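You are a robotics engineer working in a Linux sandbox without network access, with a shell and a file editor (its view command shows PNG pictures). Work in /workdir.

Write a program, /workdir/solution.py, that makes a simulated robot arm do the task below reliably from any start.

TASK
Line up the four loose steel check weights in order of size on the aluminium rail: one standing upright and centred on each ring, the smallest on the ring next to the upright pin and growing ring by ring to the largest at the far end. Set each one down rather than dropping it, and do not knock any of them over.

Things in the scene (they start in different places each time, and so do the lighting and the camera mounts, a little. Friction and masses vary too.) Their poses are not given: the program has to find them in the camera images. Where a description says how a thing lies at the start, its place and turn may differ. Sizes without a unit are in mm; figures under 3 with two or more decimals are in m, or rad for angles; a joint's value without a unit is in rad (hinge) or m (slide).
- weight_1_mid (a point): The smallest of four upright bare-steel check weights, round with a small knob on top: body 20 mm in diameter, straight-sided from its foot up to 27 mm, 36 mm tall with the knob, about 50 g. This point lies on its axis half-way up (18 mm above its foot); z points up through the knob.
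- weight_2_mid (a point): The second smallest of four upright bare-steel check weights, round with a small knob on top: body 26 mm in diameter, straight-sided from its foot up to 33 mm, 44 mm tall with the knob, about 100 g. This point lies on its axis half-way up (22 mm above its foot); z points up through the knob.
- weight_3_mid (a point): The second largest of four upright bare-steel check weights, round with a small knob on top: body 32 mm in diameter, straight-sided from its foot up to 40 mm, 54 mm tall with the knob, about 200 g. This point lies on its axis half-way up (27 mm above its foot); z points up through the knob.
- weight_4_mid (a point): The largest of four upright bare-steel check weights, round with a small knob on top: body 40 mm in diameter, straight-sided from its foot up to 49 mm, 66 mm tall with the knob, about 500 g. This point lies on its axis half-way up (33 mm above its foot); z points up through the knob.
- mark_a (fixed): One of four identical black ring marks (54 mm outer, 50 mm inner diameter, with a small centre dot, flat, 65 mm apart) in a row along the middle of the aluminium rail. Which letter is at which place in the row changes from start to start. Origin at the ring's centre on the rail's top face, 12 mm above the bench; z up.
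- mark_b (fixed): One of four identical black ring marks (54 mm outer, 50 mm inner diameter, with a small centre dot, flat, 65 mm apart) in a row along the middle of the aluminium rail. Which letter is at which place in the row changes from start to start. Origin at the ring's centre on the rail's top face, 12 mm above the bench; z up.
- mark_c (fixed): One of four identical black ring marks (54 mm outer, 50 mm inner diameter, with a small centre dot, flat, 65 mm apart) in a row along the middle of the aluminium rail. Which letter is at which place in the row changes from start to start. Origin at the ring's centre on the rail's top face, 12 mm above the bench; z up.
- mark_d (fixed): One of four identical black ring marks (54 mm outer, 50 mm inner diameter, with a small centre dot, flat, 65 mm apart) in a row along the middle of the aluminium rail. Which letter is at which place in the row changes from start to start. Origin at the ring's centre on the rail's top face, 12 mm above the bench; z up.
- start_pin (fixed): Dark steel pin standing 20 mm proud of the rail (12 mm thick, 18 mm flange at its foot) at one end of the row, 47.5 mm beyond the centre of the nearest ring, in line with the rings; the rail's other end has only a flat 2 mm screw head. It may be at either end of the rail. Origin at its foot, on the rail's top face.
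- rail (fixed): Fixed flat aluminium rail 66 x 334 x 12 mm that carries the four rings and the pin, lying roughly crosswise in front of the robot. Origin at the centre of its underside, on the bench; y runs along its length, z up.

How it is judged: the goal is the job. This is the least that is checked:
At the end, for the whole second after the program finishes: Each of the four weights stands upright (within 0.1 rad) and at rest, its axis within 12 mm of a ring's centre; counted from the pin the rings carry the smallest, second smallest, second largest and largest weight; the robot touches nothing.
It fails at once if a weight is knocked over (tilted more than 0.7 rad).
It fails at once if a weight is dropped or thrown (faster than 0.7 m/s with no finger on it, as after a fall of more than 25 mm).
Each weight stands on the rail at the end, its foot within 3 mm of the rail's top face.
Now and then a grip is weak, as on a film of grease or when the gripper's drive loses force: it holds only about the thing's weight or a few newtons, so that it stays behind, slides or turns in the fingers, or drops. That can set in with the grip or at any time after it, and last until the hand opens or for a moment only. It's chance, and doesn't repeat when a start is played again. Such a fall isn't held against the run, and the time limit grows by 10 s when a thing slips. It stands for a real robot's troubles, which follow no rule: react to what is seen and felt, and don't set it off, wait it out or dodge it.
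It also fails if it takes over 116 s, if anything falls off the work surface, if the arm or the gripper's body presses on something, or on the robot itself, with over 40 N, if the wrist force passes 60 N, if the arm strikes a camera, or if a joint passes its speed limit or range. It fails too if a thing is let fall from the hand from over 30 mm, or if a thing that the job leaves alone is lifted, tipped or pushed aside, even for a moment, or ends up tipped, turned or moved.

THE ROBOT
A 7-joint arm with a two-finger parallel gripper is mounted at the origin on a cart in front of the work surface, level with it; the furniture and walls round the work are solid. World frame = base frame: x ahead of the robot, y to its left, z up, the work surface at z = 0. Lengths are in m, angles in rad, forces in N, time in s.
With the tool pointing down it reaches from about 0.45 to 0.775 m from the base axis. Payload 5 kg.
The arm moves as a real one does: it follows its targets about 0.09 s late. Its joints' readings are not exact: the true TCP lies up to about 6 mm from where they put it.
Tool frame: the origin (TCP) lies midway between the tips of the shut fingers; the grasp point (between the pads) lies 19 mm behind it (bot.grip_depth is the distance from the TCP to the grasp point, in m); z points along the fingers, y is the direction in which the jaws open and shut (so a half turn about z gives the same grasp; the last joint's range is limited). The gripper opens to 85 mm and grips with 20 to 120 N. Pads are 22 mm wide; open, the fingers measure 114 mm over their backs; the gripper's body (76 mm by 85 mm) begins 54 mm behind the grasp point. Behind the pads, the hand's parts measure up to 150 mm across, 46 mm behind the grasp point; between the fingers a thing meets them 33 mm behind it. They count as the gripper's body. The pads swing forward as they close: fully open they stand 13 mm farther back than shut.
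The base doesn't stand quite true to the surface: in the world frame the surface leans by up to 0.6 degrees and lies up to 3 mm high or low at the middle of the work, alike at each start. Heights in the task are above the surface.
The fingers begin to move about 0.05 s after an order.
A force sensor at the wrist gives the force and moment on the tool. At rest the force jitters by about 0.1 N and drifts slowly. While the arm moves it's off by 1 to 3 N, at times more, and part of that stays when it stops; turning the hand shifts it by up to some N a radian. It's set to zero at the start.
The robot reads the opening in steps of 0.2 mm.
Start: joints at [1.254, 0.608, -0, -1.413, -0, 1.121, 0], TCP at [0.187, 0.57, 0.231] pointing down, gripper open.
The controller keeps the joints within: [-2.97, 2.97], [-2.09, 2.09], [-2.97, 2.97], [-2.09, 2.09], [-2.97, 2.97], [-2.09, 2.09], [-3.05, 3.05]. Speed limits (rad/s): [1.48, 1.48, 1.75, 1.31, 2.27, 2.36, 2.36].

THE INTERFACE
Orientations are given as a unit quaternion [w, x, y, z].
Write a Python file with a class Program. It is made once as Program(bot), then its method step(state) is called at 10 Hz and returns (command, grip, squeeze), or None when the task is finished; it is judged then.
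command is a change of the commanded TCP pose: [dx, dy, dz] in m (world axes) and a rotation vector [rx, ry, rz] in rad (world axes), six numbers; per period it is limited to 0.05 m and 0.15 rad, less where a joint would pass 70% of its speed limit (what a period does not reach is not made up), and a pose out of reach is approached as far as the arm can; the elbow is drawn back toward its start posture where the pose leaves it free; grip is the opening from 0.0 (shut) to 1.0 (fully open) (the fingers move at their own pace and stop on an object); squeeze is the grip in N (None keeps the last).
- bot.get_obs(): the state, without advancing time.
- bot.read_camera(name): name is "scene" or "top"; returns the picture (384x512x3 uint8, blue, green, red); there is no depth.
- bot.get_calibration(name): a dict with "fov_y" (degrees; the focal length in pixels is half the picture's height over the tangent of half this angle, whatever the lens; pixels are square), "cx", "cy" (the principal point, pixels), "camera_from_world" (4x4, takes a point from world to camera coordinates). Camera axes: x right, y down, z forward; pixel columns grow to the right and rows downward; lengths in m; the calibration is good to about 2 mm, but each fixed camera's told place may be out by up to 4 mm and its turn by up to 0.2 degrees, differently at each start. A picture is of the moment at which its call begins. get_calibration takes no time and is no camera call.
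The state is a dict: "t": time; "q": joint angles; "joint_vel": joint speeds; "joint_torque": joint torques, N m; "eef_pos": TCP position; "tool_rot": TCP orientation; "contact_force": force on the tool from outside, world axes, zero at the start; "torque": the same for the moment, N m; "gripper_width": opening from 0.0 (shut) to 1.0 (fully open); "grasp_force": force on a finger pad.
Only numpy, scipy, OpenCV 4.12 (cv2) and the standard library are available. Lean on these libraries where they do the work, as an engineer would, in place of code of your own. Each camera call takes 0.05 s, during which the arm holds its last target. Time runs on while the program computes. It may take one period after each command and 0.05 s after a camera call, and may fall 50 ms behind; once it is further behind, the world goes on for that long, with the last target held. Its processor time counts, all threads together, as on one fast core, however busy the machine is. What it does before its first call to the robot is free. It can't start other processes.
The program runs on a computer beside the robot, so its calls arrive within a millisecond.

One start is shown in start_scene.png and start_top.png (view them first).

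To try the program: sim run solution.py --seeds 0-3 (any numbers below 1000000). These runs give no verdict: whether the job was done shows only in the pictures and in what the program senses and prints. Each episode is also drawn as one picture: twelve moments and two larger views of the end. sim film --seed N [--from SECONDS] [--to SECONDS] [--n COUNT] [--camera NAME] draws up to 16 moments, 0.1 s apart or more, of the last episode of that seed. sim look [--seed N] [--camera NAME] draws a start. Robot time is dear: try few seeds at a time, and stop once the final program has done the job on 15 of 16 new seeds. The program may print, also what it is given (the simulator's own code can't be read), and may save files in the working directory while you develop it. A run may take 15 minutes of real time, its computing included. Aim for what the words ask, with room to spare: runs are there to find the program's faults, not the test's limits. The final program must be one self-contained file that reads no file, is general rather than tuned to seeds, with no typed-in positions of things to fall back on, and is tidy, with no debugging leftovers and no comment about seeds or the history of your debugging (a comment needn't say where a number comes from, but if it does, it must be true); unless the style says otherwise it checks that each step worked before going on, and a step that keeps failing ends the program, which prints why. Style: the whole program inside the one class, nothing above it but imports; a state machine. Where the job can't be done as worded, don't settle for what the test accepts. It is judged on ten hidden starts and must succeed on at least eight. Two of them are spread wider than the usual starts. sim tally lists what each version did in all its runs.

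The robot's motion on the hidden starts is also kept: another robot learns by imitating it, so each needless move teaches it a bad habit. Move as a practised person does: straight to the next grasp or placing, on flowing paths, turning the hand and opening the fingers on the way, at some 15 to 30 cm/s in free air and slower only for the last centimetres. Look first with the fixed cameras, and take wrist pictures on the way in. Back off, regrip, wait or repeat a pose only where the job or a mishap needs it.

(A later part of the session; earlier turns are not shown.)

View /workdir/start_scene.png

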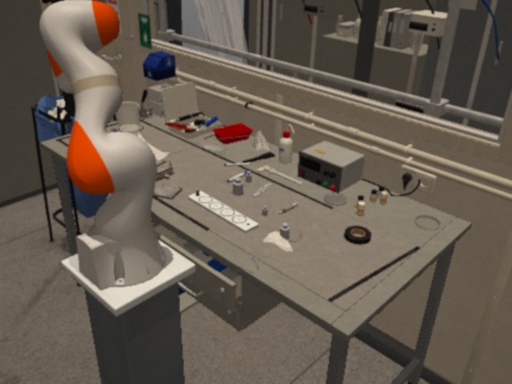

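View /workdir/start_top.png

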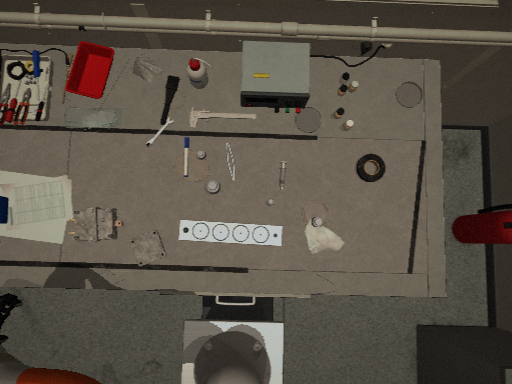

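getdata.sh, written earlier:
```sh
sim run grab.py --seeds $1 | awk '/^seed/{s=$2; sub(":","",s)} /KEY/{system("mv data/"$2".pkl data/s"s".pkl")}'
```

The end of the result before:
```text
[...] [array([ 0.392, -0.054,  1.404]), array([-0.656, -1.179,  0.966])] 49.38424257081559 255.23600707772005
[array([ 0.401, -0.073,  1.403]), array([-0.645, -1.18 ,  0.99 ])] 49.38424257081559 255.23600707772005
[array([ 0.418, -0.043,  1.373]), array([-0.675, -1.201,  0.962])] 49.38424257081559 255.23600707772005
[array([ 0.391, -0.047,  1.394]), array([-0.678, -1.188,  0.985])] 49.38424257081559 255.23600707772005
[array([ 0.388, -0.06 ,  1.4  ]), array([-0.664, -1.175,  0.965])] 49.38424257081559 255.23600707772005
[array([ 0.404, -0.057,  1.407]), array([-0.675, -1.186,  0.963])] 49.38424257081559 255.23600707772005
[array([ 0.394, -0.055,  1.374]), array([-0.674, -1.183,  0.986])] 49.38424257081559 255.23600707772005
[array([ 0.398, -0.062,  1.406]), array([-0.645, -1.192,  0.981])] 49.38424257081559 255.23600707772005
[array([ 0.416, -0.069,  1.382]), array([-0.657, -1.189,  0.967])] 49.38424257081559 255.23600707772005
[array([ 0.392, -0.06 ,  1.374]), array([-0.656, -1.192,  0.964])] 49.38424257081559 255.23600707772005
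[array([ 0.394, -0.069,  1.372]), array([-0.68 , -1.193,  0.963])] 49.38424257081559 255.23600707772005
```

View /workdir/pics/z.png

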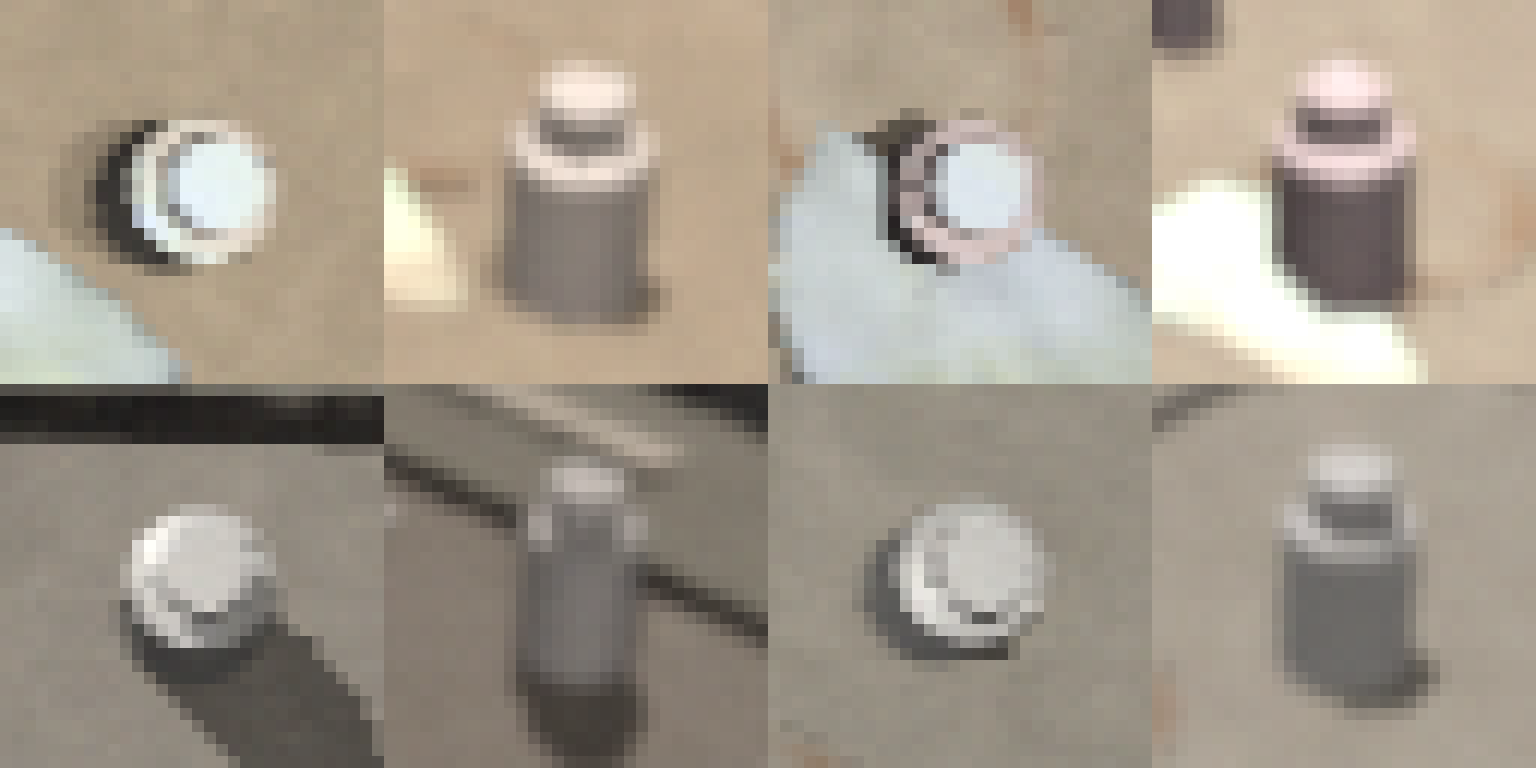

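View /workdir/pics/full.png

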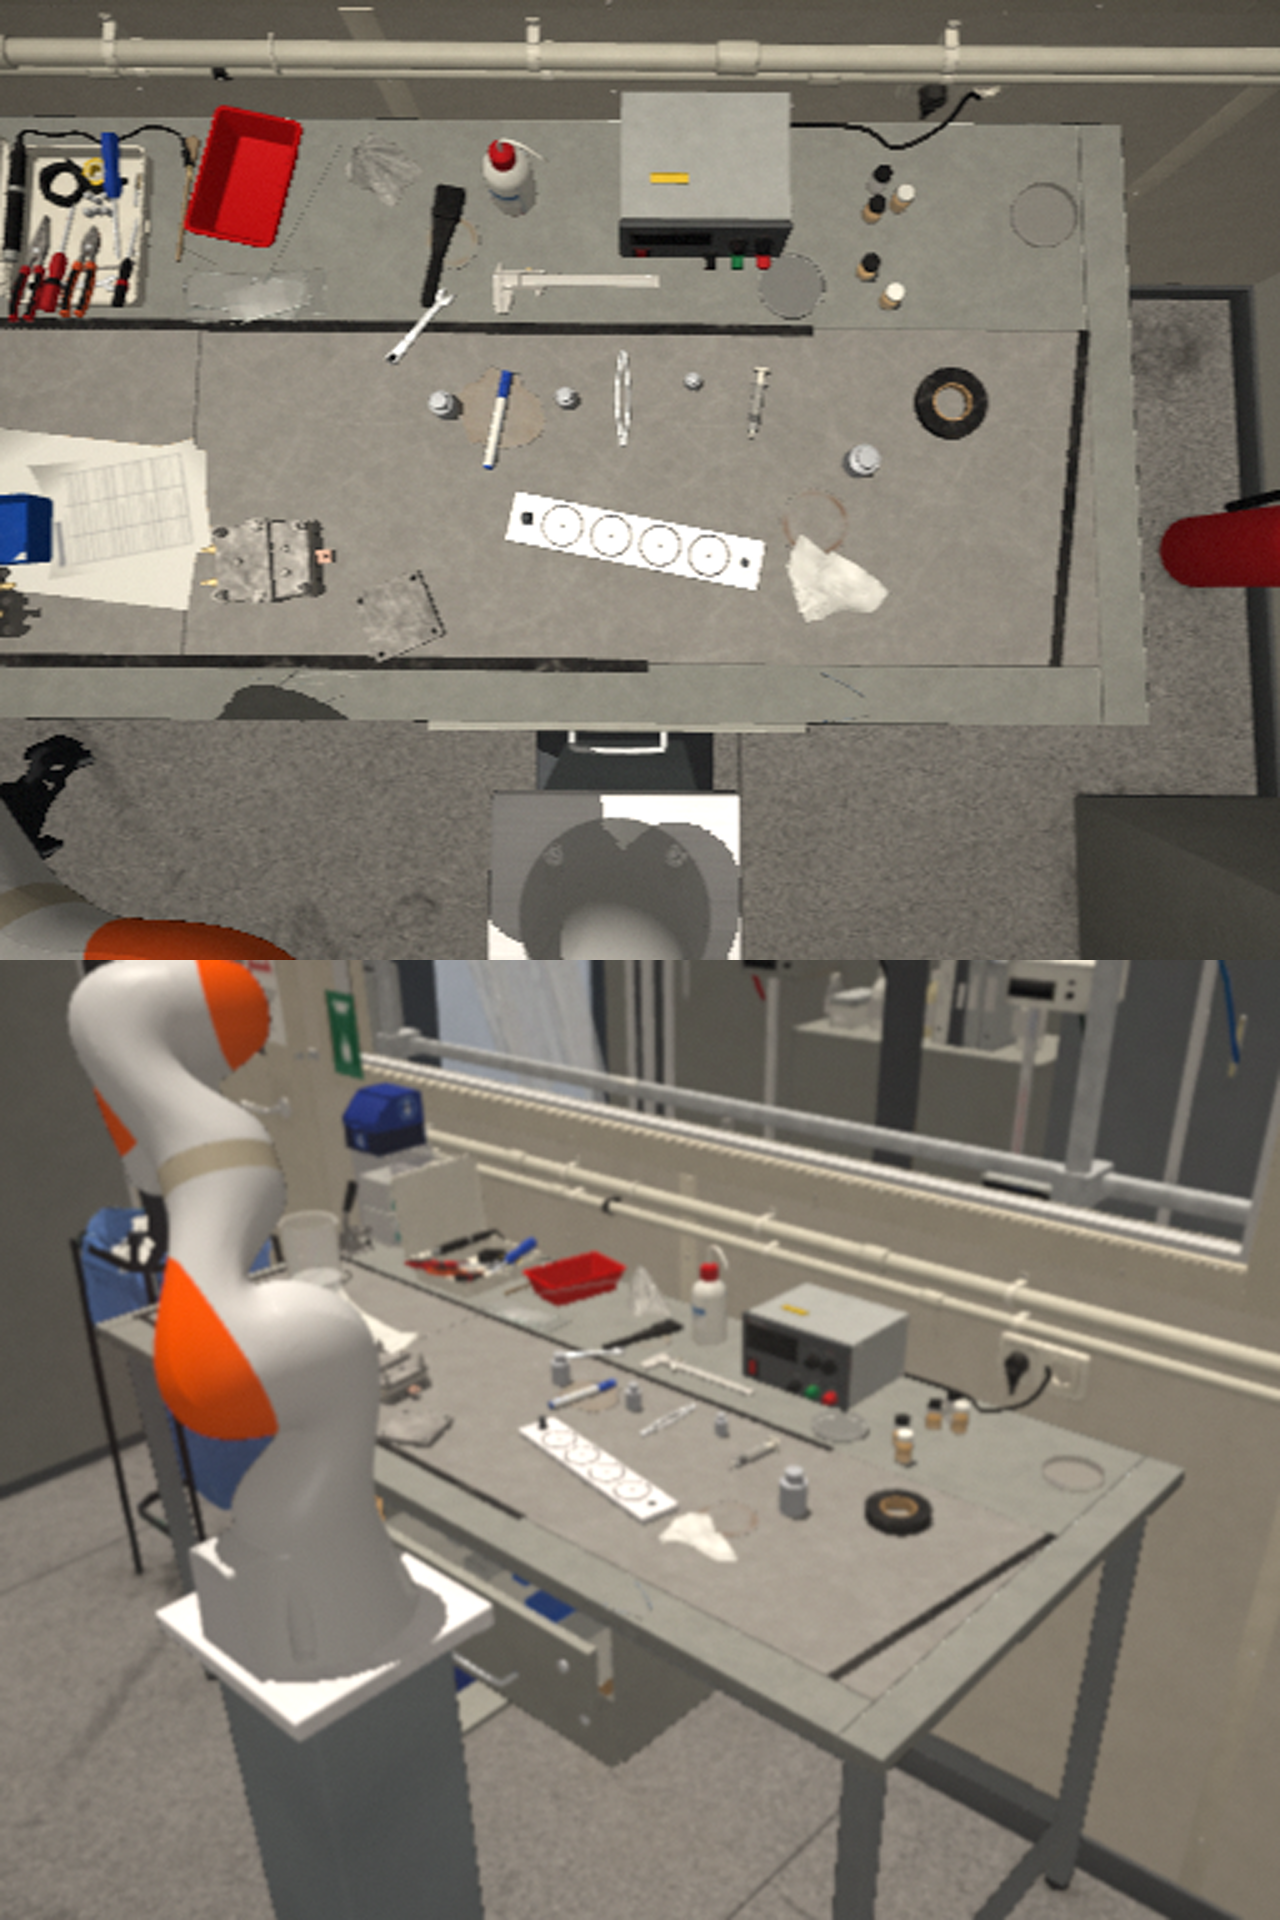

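```bash
cd /workdir; cat > lens2.py <<'E'
import pickle,cv2,numpy as np
from scipy import ndimage as ni
L=lambda s:pickle.load(open(f'data/s{s}.pkl','rb'))
# straightness of edges running along world y: sharpness of angular histogram about the vanishing direction
from scipy.optimize import minimize
from scipy.spatial.transform import Rotation as R
for n in('top','scene'):
  for s in range(5):
    d=L(s);c=d[n+'_cal'];g=np.mean(d[n],(0,3));f=192/np.tan(np.radians(c['fov_y']/2))
    gy=ni.gaussian_filter(g,(0.8,1.2),order=(1,0));a=abs(gy)
    m=(a>4)&(a>=np.roll(a,1,0))&(a>np.roll(a,-1,0));m[:2]=m[-2:]=0
    if n=='top': m[45:]=0
    else: m[:,:165]=0; m&=(np.arange(384)[:,None]<80+(np.arange(512)-165)*.35)
    v,u=np.nonzero(m);vv=v+.5*(a[v-1,u]-a[v+1,u])/(a[v-1,u]-2*a[v,u]+a[v+1,u])
    x=(u-c['cx'])/f;y=(vv-c['cy'])/f
    def cost(p,sg):
        k=1-p[0]*(x*x+y*y)
        r=np.c_[x*k,y*k,np.ones_like(x)]@c['camera_from_world'][:3,:3]@R.from_rotvec([p[1]*.1,0,p[2]*.1]).as_matrix()
        an=np.arctan2(r[:,2],r[:,0])*f
        h=ni.gaussian_filter1d(np.histogram(an,np.arange(-900,200,.02))[0].astype(float),sg*50)
        return -(h*h).sum()
    p=np.zeros(3)
    for sg in(1,.4):
        p=minimize(cost,p,args=(sg,),method='Nelder-Mead',options=dict(initial_simplex=p+np.r_[np.zeros((1,3)),np.eye(3)*.03],xatol=1e-3,fatol=1)).x
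    print(n,s,p.round(3))
E
python3 lens2.py
```

```text
top 0 [ 0.002  0.065 -0.039]
top 1 [ 0.003  0.056 -0.032]
top 2 [ 0.004  0.057 -0.033]
top 3 [ 0.002  0.025 -0.008]
top 4 [ 0.004  0.065 -0.05 ]
scene 0 [ 0.003  0.101 -0.076]
scene 1 [ 0.003  0.082 -0.063]
scene 2 [ 0.004  0.097 -0.049]
scene 3 [ 0.003  0.041 -0.036]
scene 4 [ 0.008  0.056 -0.039]
```

```bash
cd /workdir; bash getdata.sh 16-47; cat > vis.py <<'E'
import cv2
import numpy as np
from scipy import ndimage, optimize


class Vis:
    RADIUS = (0.010, 0.013, 0.016, 0.020)
    SHOULDER = (0.027, 0.033, 0.040, 0.049)
    HEIGHT = (0.036, 0.044, 0.054, 0.066)
    KNOB = 0.62
    RAIL_TOP = 0.012
    RING_AT = (np.arange(4) - 1.5) * 0.065
    PIN_AT = 0.145
    BLUR = {"top": 0.45, "scene": 0.75}
    ZOOM = 2

    def bench(self, p):
        return 0*np.asarray(p)[...,0]

    def camera_matrix(self, cal):
        f = 192 / np.tan(np.radians(cal["fov_y"]) / 2)
        K = np.array([[f, 0, cal["cx"]], [0, f, cal["cy"]], [0, 0, 1]])
        return K @ np.asarray(cal["camera_from_world"])[:3]

    def project(self, cam, xy, height):
        """Pixels of the points that lie `height` above the bench at `xy`."""
        xy = np.asarray(xy)
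        P = self.P[cam]
        h = xy @ P[:, :2].T + (self.bench(xy) + height)[..., None] * P[:, 2] + P[:, 3]
        return h[..., :2] / h[..., 2:]

    @staticmethod
    def grid(centre, half, step):
        half = np.broadcast_to(half, 2)
        axes = [c + step * np.arange(-round(h / step), round(h / step) + 1) for c, h in zip(centre, half)]
        return np.stack(np.meshgrid(*axes, indexing="ij"), -1)

    @staticmethod
    def sample(image, pixels):
        return cv2.remap(image, pixels.astype(np.float32), None, cv2.INTER_CUBIC, borderMode=cv2.BORDER_REPLICATE)

    def fit_rings(self, cam, grey, guess):
        local = self.grid((0, 0), (0.129, 0.029), 0.0015)
        dist = np.hypot(np.abs(local[..., :1] - self.RING_AT).min(-1), local[..., 1])
        model = -np.exp(-0.5 * ((dist - 0.026) / 0.002) ** 2).ravel()
        def cost(p):
            c, s = np.cos(p[2]), np.sin(p[2])
            seen = self.sample(grey, self.project(cam, p[:2] + local @ [[c, s], [-s, c]], self.RAIL_TOP))
            return -np.corrcoef(seen.ravel(), model)[0, 1]
        simplex = guess + np.vstack([np.zeros(3), np.diag([0.002, 0.002, 0.015])])
        r = optimize.minimize(cost, guess, method="Nelder-Mead", options=dict(initial_simplex=simplex, xatol=3e-4, fatol=3e-4))
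        return r.x, -r.fun

    def ring_map(self, cam, grey, xy, step):
        r = np.linalg.norm(self.grid((0, 0), 0.030, step), axis=-1)
        ring = -np.exp(-0.5 * ((r - 0.026) / 0.002) ** 2).astype(np.float32)
        flat = self.sample(grey, self.project(cam, xy, self.RAIL_TOP))
        return np.pad(cv2.matchTemplate(flat, ring, cv2.TM_CCOEFF_NORMED), len(ring) // 2)

    def find_rings(self, cam, grey, xy):
        step = xy[1,0,0]-xy[0,0,0]
        score = self.ring_map(cam, grey, xy, step)
        peak = score == ndimage.maximum_filter(score, 15)
        spots = xy[peak][np.argsort(-score[peak])[:12]]
        best = (-1, None)
        for i, a in enumerate(spots):
            for b in spots[:i]:
                if abs(np.linalg.norm(b - a) - 0.195) < 0.01:
                    cells = (np.linspace(a, b, 4) - xy[0, 0]) / step
                    s = ndimage.map_coordinates(score, cells.T, order=1).mean()
                    if s > best[0]:
                        best = s, np.r_[(a + b) / 2, np.arctan2(*(b - a)[::-1])]
        if best[1] is None: return None, 0
        return self.fit_rings(cam, grey, best[1])

    def draw_weight(self, cam, k, xy, foot):
        """Expected cover of each pixel by the weight's upward faces and by its sides."""
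        turn = np.linspace(0, 2 * np.pi, 24, endpoint=False)
        circle = np.c_[np.cos(turn), np.sin(turn)] * self.RADIUS[k]
        rims = [self.project(cam, xy + circle * s, foot + h) for s, h in
                ((1, 0), (1, self.SHOULDER[k]), (self.KNOB*.9, self.SHOULDER[k]+.001), (self.KNOB, self.HEIGHT[k]))]
        rims = (np.array(rims) - self.project(cam, xy, foot + self.SHOULDER[k])) * self.ZOOM
        corner = np.floor(rims.min((0, 1))) - 3 * self.ZOOM
        size = (np.ceil(rims.max((0, 1))) + 3 * self.ZOOM + 1 - corner).astype(int)
        fine = np.zeros((size[1] * 4, size[0] * 4, 3), np.uint8)
        rims = np.round(((rims - corner) * 4 + 1.5) * 16).astype(np.int32)
        for low, high in (rims[:2], rims[2:]):
            cv2.fillConvexPoly(fine, cv2.convexHull(np.vstack([low, high])), (0, 255, 255), shift=4)
            cv2.fillConvexPoly(fine, high, (255, 0, 255), shift=4)
        cover = cv2.resize(fine, tuple(size), interpolation=cv2.INTER_AREA).astype(np.float32) / 255
        gap = cv2.distanceTransform((cover[..., 2] < 0.5).astype(np.uint8), cv2.DIST_L2, 5) / self.ZOOM
        window = np.clip(2.8 - gap, 0, 1)
        cover = cv2.GaussianBlur(cover, (0, 0), self.BLUR[cam] * self.ZOOM)
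        return cover[..., 0], cover[..., 1], window / window.sum(), corner

    def match_weight(self, cam, k, xy, foot):
        """For each place in the grid `xy`, the share of the picture's local variance that weight k explains."""
        up, side, window, corner = self.draw_weight(cam, k, xy.mean((0, 1)), foot)
        at = (self.project(cam, xy, foot + self.SHOULDER[k]) + 0.5) * self.ZOOM - 0.5 + corner
        low = np.floor(at.min((0, 1))) - 2
        size = (np.ceil(at.max((0, 1))) + 2 - low).astype(int) + window.shape[::-1]
        patch = cv2.getRectSubPix(self.view[cam], tuple(size), tuple(low + (size - 1) / 2))
        basis = np.array([b - (b * window).sum() for b in (up, side)])
        gram = np.einsum("iyx,jyx,yx->ij", basis, basis, window) + 1e-3 * np.eye(2)
        rows, cols = size[::-1] - window.shape + 1
        def mean(image, weights):
            return cv2.filter2D(image, -1, weights, anchor=(0, 0))[:rows, :cols]
        m = np.array([mean(patch, b * window) for b in basis])
        tone = np.tensordot(np.linalg.inv(gram).astype(np.float32), m, 1)
        var = mean((patch ** 2).sum(-1), window) - (mean(patch, window) ** 2).sum(-1)
        share = (tone * m).sum((0, 3)) / (var + 12)
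        lit = tone[0, ..., 0] - (tone[1, ..., 0] if cam=='scene' else np.minimum(tone[1, ..., 0],0))
        return self.sample(share * np.clip(lit / 15, 0, 1), at - low)

    def set_view(self, cam, bgr):
        ycc = cv2.cvtColor(bgr.astype(np.float32), cv2.COLOR_BGR2YCrCb) * np.float32([1, 3, 3])
        self.grey[cam] = ycc[..., 0].copy()
        self.view[cam] = cv2.resize(ycc, None, fx=self.ZOOM, fy=self.ZOOM, interpolation=cv2.INTER_CUBIC)
E
cat > t1.py <<'E'
import pickle,time,sys
from vis import *
cv2.setNumThreads(1)
np.set_printoptions(precision=3,suppress=True,linewidth=200)
for s in range(48):
    d=pickle.load(open(f'data/s{s}.pkl','rb'));v=Vis();v.P={};v.view={};v.grey={}
    t0=time.process_time()
    for n in('top','scene'): v.P[n]=v.camera_matrix(d[n+'_cal']); v.set_view(n,np.mean(d[n][:2],0))
    r,q=v.find_rings('top',v.grey['top'],v.grid((.6,0),(.3,.45),.002))
    r2,q2=v.find_rings('scene',v.grey['scene'],v.grid(r[:2],.17,.002))
    sh=v.project('scene',r2[:2],.012)-v.project('scene',r[:2],.012)
    v.P['scene'][:2]+=np.outer(sh,v.P['scene'][2])
    t1=time.process_time()
    C=[]
    for c in v.grid((.6,0),(.16,.48),.16).reshape(-1,2):
        xy=v.grid(c,.084,.002)
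        for k in range(4):
            a=v.match_weight('top',k,xy,0);b=ndimage.maximum_filter(v.match_weight('scene',k,xy,0),5)
            sc=a+b
            pk=(sc==ndimage.maximum_filter(sc,11))&(sc>.4);pk[[0,-1]]=0;pk[:,[0,-1]]=0
            for i,j in zip(*np.nonzero(pk)):
                if .4<np.linalg.norm(xy[i,j])<.87:C.append((sc[i,j],k,*xy[i,j],a[i,j],b[i,j]))
    C=np.array(sorted(C)[::-1]);t2=time.process_time()
    print(s,r,'%.2f %.2f'%(q,q2),(r2-r)*1000,sh,'%.2f %.2f'%(t1-t0,t2-t1))
    ch={}
    for c in C:
        if c[1] not in ch and all(np.linalg.norm(c[2:4]-o[2:4])>.025 for o in ch.values()): ch[c[1]]=c
    for k in range(4):
        o=[c for c in C if c[1]==k and all(np.linalg.norm(c[2:4]-o[2:4])>.025 for o in ch.values())]
        w=[c[0] for c in C if c[1]!=k and np.linalg.norm(c[2:4]-ch[k][2:4])<.025]
        if s<3 or ch[k][0]<1.2 or (o and ch[k][0]-o[0][0]<.4): print('     ',ch[k],'other size %.2f'%max(w+[0]),o[0] if o else '')
E
OMP_NUM_THREADS=1 python3 t1.py
```

```text
0 [ 0.478 -0.022 -1.767] 0.89 0.69 [ 4.33   5.44  -0.594] [-0.226 -0.9  ] 0.08 2.06
      [ 1.143  0.     0.69  -0.096  0.557  0.586] other size 0.43 [0.993 0.    0.692 0.152 0.402 0.591]
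      [1.411 1.    0.666 0.07  0.53  0.881] other size 1.35 [0.966 1.    0.49  0.408 0.438 0.529]
      [1.338 2.    0.654 0.232 0.623 0.715] other size 1.14 [0.872 2.    0.422 0.406 0.486 0.386]
      [ 1.534  3.     0.582 -0.318  0.729  0.805] other size 1.17 [ 0.932  3.     0.652 -0.426  0.636  0.297]
1 [ 0.431  0.038 -1.52 ] 0.90 0.70 [10.734  3.117 -2.643] [ 1.517 -1.347] 0.06 2.05
      [1.325 0.    0.55  0.148 0.52  0.805] other size 1.00 [1.157 0.    0.654 0.242 0.475 0.682]
      [ 1.535  1.     0.578 -0.248  0.714  0.821] other size 1.17 [0.893 1.    0.652 0.244 0.439 0.454]
      [ 1.161  2.     0.594 -0.046  0.41   0.75 ] other size 0.90 [0.719 2.    0.53  0.548 0.375 0.344]
      [1.251 3.    0.64  0.154 0.578 0.673] other size 0.96 [ 0.866  3.     0.648 -0.418  0.629  0.237]
2 [ 0.497 -0.006 -2.072] 0.90 0.67 [ 2.316 11.823  2.357] [-1.723 -1.259] 0.06 2.00
      [1.27  0.    0.668 0.25  0.618 0.653] other size 1.04 [0.957 0.    0.68  0.15  0.395 0.562]
      [0.944 1.    0.45  0.412 0.429 0.515] other size 0.85 [ 0.923  1.     0.674 -0.062  0.576  0.348]
      [ 0.994  2.     0.562 -0.2    0.575  0.419] other size 0.98 [ 0.936  2.     0.678 -0.04   0.547  0.39 ]
      [ 0.859  3.     0.654 -0.426  0.588  0.27 ] other size 0.68 [0.732 3.    0.482 0.402 0.412 0.32 ]
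3 [0.458 0.011 1.833] 0.89 0.71 [ 3.011  7.148 -5.268] [-0.698 -0.961] 0.06 1.99
4 [ 0.493 -0.101 -1.786] 0.91 0.60 [   3.168    3.961 3146.801] [-0.19  -0.711] 0.06 2.09
5 [ 0.466  0.056 -1.22 ] 0.91 0.70 [ 3.556  5.266 -3.642] [-0.285 -0.796] 0.06 2.07
      [ 1.001  3.     0.462 -0.274  0.348  0.653] other size 1.05 [ 0.958  3.     0.65  -0.424  0.676  0.282]
6 [ 0.559 -0.019 -1.637] 0.92 0.68 [ 7.885 10.781  0.385] [-0.641 -1.685] 0.06 2.08
7 [0.481 0.009 1.604] 0.92 0.71 [    0.99      2.752 -3148.007] [-0.326 -0.326] 0.07 2.06
8 [ 0.44  -0.034 -1.694] 0.91 0.71 [11.292  6.734  2.858] [ 0.879 -1.763] 0.06 2.03
9 [0.594 0.005 1.959] 0.90 0.68 [    4.909    13.28  -3145.764] [-1.619 -1.521] 0.07 1.99
      [ 1.472  0.     0.614 -0.21   0.7    0.772] other size 1.16 [1.106 0.    0.494 0.41  0.532 0.574]
10 [0.48  0.043 1.598] 0.90 0.55 [13.099 11.321 -4.769] [ 0.431 -2.177] 0.06 2.05
11 [ 0.461 -0.078  0.962] 0.90 0.10 [ -17.966  -25.928 2450.889] [1.623 4.441] 0.11 1.96
      [1.078 0.    0.778 0.156 0.556 0.522] other size 1.01 [1.073 0.    0.61  0.15  0.466 0.607]
      [ 1.076  1.     0.644 -0.444  0.541  0.536] other size 0.93 [ 0.974  1.     0.482 -0.354  0.62   0.354]
      [1.138 2.    0.526 0.164 0.694 0.444] other size 0.99 [ 0.882  2.     0.398 -0.326  0.326  0.556]
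      [0.817 3.    0.528 0.542 0.362 0.455] other size 0.88 [ 0.813  3.     0.698 -0.11   0.652  0.161]
12 [ 0.559 -0.015 -1.52 ] 0.91 0.57 [   4.835   -0.905 3137.433] [ 1.031 -0.371] 0.06 1.98
      [ 1.179  0.     0.514 -0.22   0.565  0.614] other size 0.87 [0.891 0.    0.726 0.188 0.452 0.439]
13 [ 0.495  0.038 -1.329] 0.91 0.67 [ 5.041  6.387 -7.358] [-0.198 -1.028] 0.06 2.03
14 [ 0.422 -0.054  1.606] 0.90 0.72 [    8.42      8.493 -3144.479] [ 0.005 -1.691] 0.06 2.07
      [ 1.338  0.     0.452 -0.386  0.559  0.779] other size 0.95 [1.069 0.    0.612 0.266 0.468 0.601]
      [0.99  1.    0.536 0.172 0.624 0.366] other size 0.89 [0.883 1.    0.61  0.268 0.419 0.464]
      [0.785 2.    0.418 0.412 0.491 0.295] other size 0.75 [0.734 2.    0.518 0.546 0.403 0.331]
      [1.207 3.    0.658 0.13  0.678 0.529] other size 1.01 [ 0.851  3.     0.652 -0.42   0.63   0.221]
15 [ 0.437 -0.     1.678] 0.91 0.72 [   11.01      2.41  -3154.603] [ 1.654 -1.284] 0.06 2.07
16 [0.499 0.011 1.197] 0.90 0.66 [   12.611    11.756 -3141.737] [ 0.209 -2.191] 0.06 2.03
17 [ 0.541 -0.003 -1.769] 0.91 0.51 [   6.478    6.746 3149.202] [-0.084 -1.176] 0.06 2.02
      [ 1.292  1.     0.514 -0.272  0.44   0.852] other size 1.06 [0.945 1.    0.482 0.412 0.395 0.55 ]
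18 [ 0.436 -0.045  1.512] 0.91 0.61 [ 6.734 -2.387 -2.756] [ 1.736 -0.491] 0.06 2.03
19 [ 0.435  0.003 -1.451] 0.91 0.71 [-8.611 -4.597 -3.708] [-0.84   1.272] 0.06 2.01
      [1.281 0.    0.608 0.    0.599 0.682] other size 0.91 [0.96  0.    0.722 0.12  0.48  0.48 ]
20 [ 0.448 -0.008 -1.56 ] 0.90 0.67 [10.691  9.685  0.852] [ 0.19  -1.918] 0.06 1.99
      [1.326 0.    0.632 0.224 0.687 0.639] other size 0.85 [ 1.245  0.     0.6   -0.344  0.577  0.668]
      [ 1.289  1.     0.676 -0.114  0.647  0.641] other size 1.22 [ 1.155  1.     0.6   -0.34   0.531  0.624]
      [0.877 3.    0.5   0.502 0.39  0.487] other size 0.89 [0.694 3.    0.434 0.542 0.51  0.184]
21 [0.488 0.015 1.407] 0.91 0.65 [   13.202    14.647 -3140.466] [-0.162 -2.56 ] 0.06 1.98
      [1.336 0.    0.64  0.258 0.428 0.908] other size 1.17 [0.946 0.    0.692 0.162 0.361 0.585]
      [ 1.307  3.     0.65  -0.116  0.606  0.701] other size 1.05 [ 0.907  3.     0.656 -0.42   0.634  0.273]
22 [ 0.554 -0.125 -1.825] 0.92 0.55 [  -2.31     0.315 3142.529] [-0.466  0.198] 0.06 1.95
23 [0.477 0.053 1.223] 0.87 0.64 [    6.751    10.494 -3140.23 ] [-0.557 -1.523] 0.06 1.93
      [1.189 0.    0.606 0.02  0.56  0.629] other size 0.79 [0.916 0.    0.728 0.112 0.408 0.508]
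24 [ 0.432 -0.053  1.552] 0.92 0.55 [-2.59  -6.982  0.682] [0.86  0.919] 0.06 1.96
25 [ 0.511 -0.043 -1.379] 0.81 0.08 [ -58.61    24.807 2315.493] [-15.542   3.413] 0.08 1.94
      [ 1.111  0.     0.542 -0.186  0.673  0.437] other size 0.80 [0.913 0.    0.384 0.248 0.436 0.477]
      [ 0.908  1.     0.68  -0.484  0.418  0.491] other size 0.84 [0.839 1.    0.378 0.248 0.406 0.433]
      [ 0.877  2.     0.522 -0.132  0.433  0.443] other size 0.91 [0.737 2.    0.646 0.23  0.593 0.143]
      [ 0.95   3.     0.502 -0.012  0.463  0.487] other size 0.67 [ 0.916  3.     0.514 -0.074  0.482  0.434]
26 [ 0.504  0.008 -1.773] 0.92 0.65 [-0.883  3.248  0.778] [-0.764 -0.191] 0.06 1.93
      [ 1.383  0.     0.6   -0.088  0.489  0.894] other size 0.89 [1.027 0.    0.728 0.184 0.419 0.608]
27 [ 0.498 -0.016 -1.472] 0.90 0.61 [   0.426    6.512 3133.595] [-1.13  -0.654] 0.06 1.93
      [1.04  0.    0.69  0.196 0.415 0.626] other size 0.82 [ 0.921  0.     0.518 -0.158  0.462  0.46 ]
28 [ 0.51  -0.038 -1.953] 0.91 0.58 [-0.784 -0.647 -0.941] [-0.015  0.137] 0.06 1.99
      [ 1.368  0.     0.592 -0.166  0.611  0.757] other size 0.99 [ 0.97   0.     0.458 -0.174  0.587  0.383]
29 [0.457 0.021 1.708] 0.91 0.65 [ 14.695   2.816 -11.88 ] [ 2.242 -1.76 ] 0.06 1.98
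30 [ 0.447 -0.071  1.413] 0.90 0.53 [10.617  5.533  3.228] [ 0.956 -1.62 ] 0.06 1.95
      [ 1.093  0.     0.426 -0.212  0.54   0.553] other size 0.61 [ 1.062  0.     0.554 -0.28   0.675  0.387]
      [ 0.986  1.     0.6   -0.07   0.475  0.511] other size 0.98 [ 0.978  1.     0.554 -0.278  0.603  0.374]
      [1.01  2.    0.608 0.162 0.664 0.345] other size 0.93 [0.74  2.    0.764 0.088 0.431 0.309]
      [ 0.712  3.     0.648 -0.424  0.518  0.194] other size 0.80 [0.67  3.    0.396 0.554 0.428 0.243]
31 [ 0.457 -0.134  1.644] 0.88 0.60 [-1.967  4.616  2.337] [-1.278 -0.261] 0.06 1.92
32 [ 0.459  0.025 -1.261] 0.91 0.72 [-2.936 -7.977 -5.3  ] [0.884 0.992] 0.06 1.91
33 [ 0.515 -0.035 -1.973] 0.92 0.66 [ 7.403 -1.499 -2.044] [ 1.595 -0.62 ] 0.06 1.91
      [ 1.048  0.     0.662 -0.042  0.395  0.652] other size 0.70 [0.846 0.    0.628 0.292 0.471 0.374]
      [ 1.182  1.     0.578 -0.286  0.617  0.565] other size 1.05 [0.765 1.    0.542 0.548 0.402 0.363]
      [0.993 2.    0.588 0.218 0.687 0.306] other size 0.79 [ 0.784  2.     0.654 -0.424  0.609  0.175]
      [0.967 3.    0.674 0.142 0.573 0.394] other size 0.71 [ 0.763  3.     0.652 -0.424  0.525  0.238]
34 [ 0.514 -0.055 -1.586] 0.91 0.53 [   2.992    9.665 3141.203] [-1.251 -1.173] 0.06 1.93
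      [ 1.325  0.     0.59  -0.024  0.633  0.692] other size 0.78 [0.931 0.    0.736 0.096 0.36  0.571]
      [1.182 3.    0.638 0.048 0.71  0.472] other size 1.04 [ 0.923  3.     0.648 -0.43   0.662  0.26 ]
35 [ 0.444 -0.087 -1.564] 0.91 0.73 [ 3.196 -6.248 -4.406] [1.837 0.243] 0.06 1.89
      [ 1.115  0.     0.542 -0.012  0.284  0.831] other size 0.86 [0.972 0.    0.49  0.406 0.463 0.509]
36 [ 0.474 -0.019 -1.423] 0.92 0.61 [  17.871   13.015 3135.308] [ 0.899 -2.869] 0.05 1.87
37 [ 0.473 -0.009 -1.464] 0.92 0.70 [-2.078 -4.575 -6.784] [0.434 0.625] 0.06 1.95
      [1.147 2.    0.602 0.11  0.732 0.415] other size 1.09 [0.906 2.    0.486 0.414 0.459 0.447]
38 [ 0.442 -0.066  1.248] 0.91 0.63 [-0.838 -6.856  1.907] [1.171 0.755] 0.06 1.96
      [ 1.386  0.     0.586 -0.006  0.524  0.862] other size 1.17 [1.068 0.    0.492 0.406 0.482 0.586]
39 [ 0.48  -0.082  1.298] 0.91 0.56 [   10.207     1.281 -3141.792] [ 1.627 -1.197] 0.06 1.88
40 [ 0.53  -0.084 -1.79 ] 0.91 0.52 [  18.161   21.308 3144.868] [-0.853 -3.695] 0.06 1.91
      [1.253 1.    0.682 0.162 0.647 0.606] other size 1.35 [0.97  1.    0.482 0.404 0.407 0.563]
      [1.057 2.    0.648 0.042 0.656 0.402] other size 1.13 [0.924 2.    0.418 0.402 0.523 0.401]
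41 [ 0.485 -0.014 -1.315] 0.89 0.67 [   9.341    1.574 3134.867] [ 1.419 -1.039] 0.06 1.90
42 [ 0.432 -0.055  1.481] 0.90 0.56 [ 0.127 -0.015  1.195] [ 0.028 -0.011] 0.06 1.92
      [1.069 0.    0.682 0.206 0.402 0.667] other size 0.76 [1.043 0.    0.49  0.406 0.468 0.574]
      [1.249 2.    0.616 0.114 0.588 0.661] other size 1.21 [0.872 2.    0.486 0.412 0.4   0.472]
43 [ 0.522 -0.112  1.934] 0.91 0.70 [13.356 14.365 -8.13 ] [-0.351 -2.689] 0.06 1.94
      [0.903 1.    0.486 0.414 0.438 0.465] other size 1.00 [0.823 1.    0.416 0.41  0.582 0.242]
44 [ 0.537 -0.104  1.582] 0.86 0.51 [ 7.321 10.23  -5.149] [-0.66  -1.695] 0.05 1.92
      [1.117 0.    0.63  0.158 0.538 0.579] other size 0.80 [1.082 0.    0.692 0.11  0.406 0.676]
      [1.044 2.    0.674 0.02  0.616 0.427] other size 0.99 [0.772 2.    0.384 0.52  0.514 0.258]
45 [ 0.478 -0.061 -1.343] 0.89 0.67 [-6.527 13.74  -5.441] [-3.764 -0.714] 0.06 1.89
      [ 1.089  0.     0.68  -0.168  0.393  0.696] other size 0.93 [0.983 0.    0.606 0.026 0.521 0.462]
      [ 0.938  1.     0.77  -0.392  0.364  0.574] other size 0.96 [0.862 1.    0.45  0.408 0.412 0.45 ]
      [1.127 2.    0.586 0.008 0.413 0.715] other size 1.06 [0.843 2.    0.656 0.14  0.637 0.206]
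      [ 0.903  3.     0.64  -0.246  0.462  0.441] other size 0.95 [ 0.785  3.     0.598 -0.286  0.284  0.501]
46 [0.526 0.001 1.58 ] 0.91 0.57 [-3.876 -1.331 -7.676] [-0.477  0.474] 0.06 1.90
      [1.189 1.    0.686 0.036 0.718 0.471] other size 1.30 [0.856 1.    0.494 0.408 0.354 0.502]
47 [ 0.594 -0.026 -2.131] 0.91 0.55 [1.296 5.842 4.016] [-0.866 -0.591] 0.06 1.96
```

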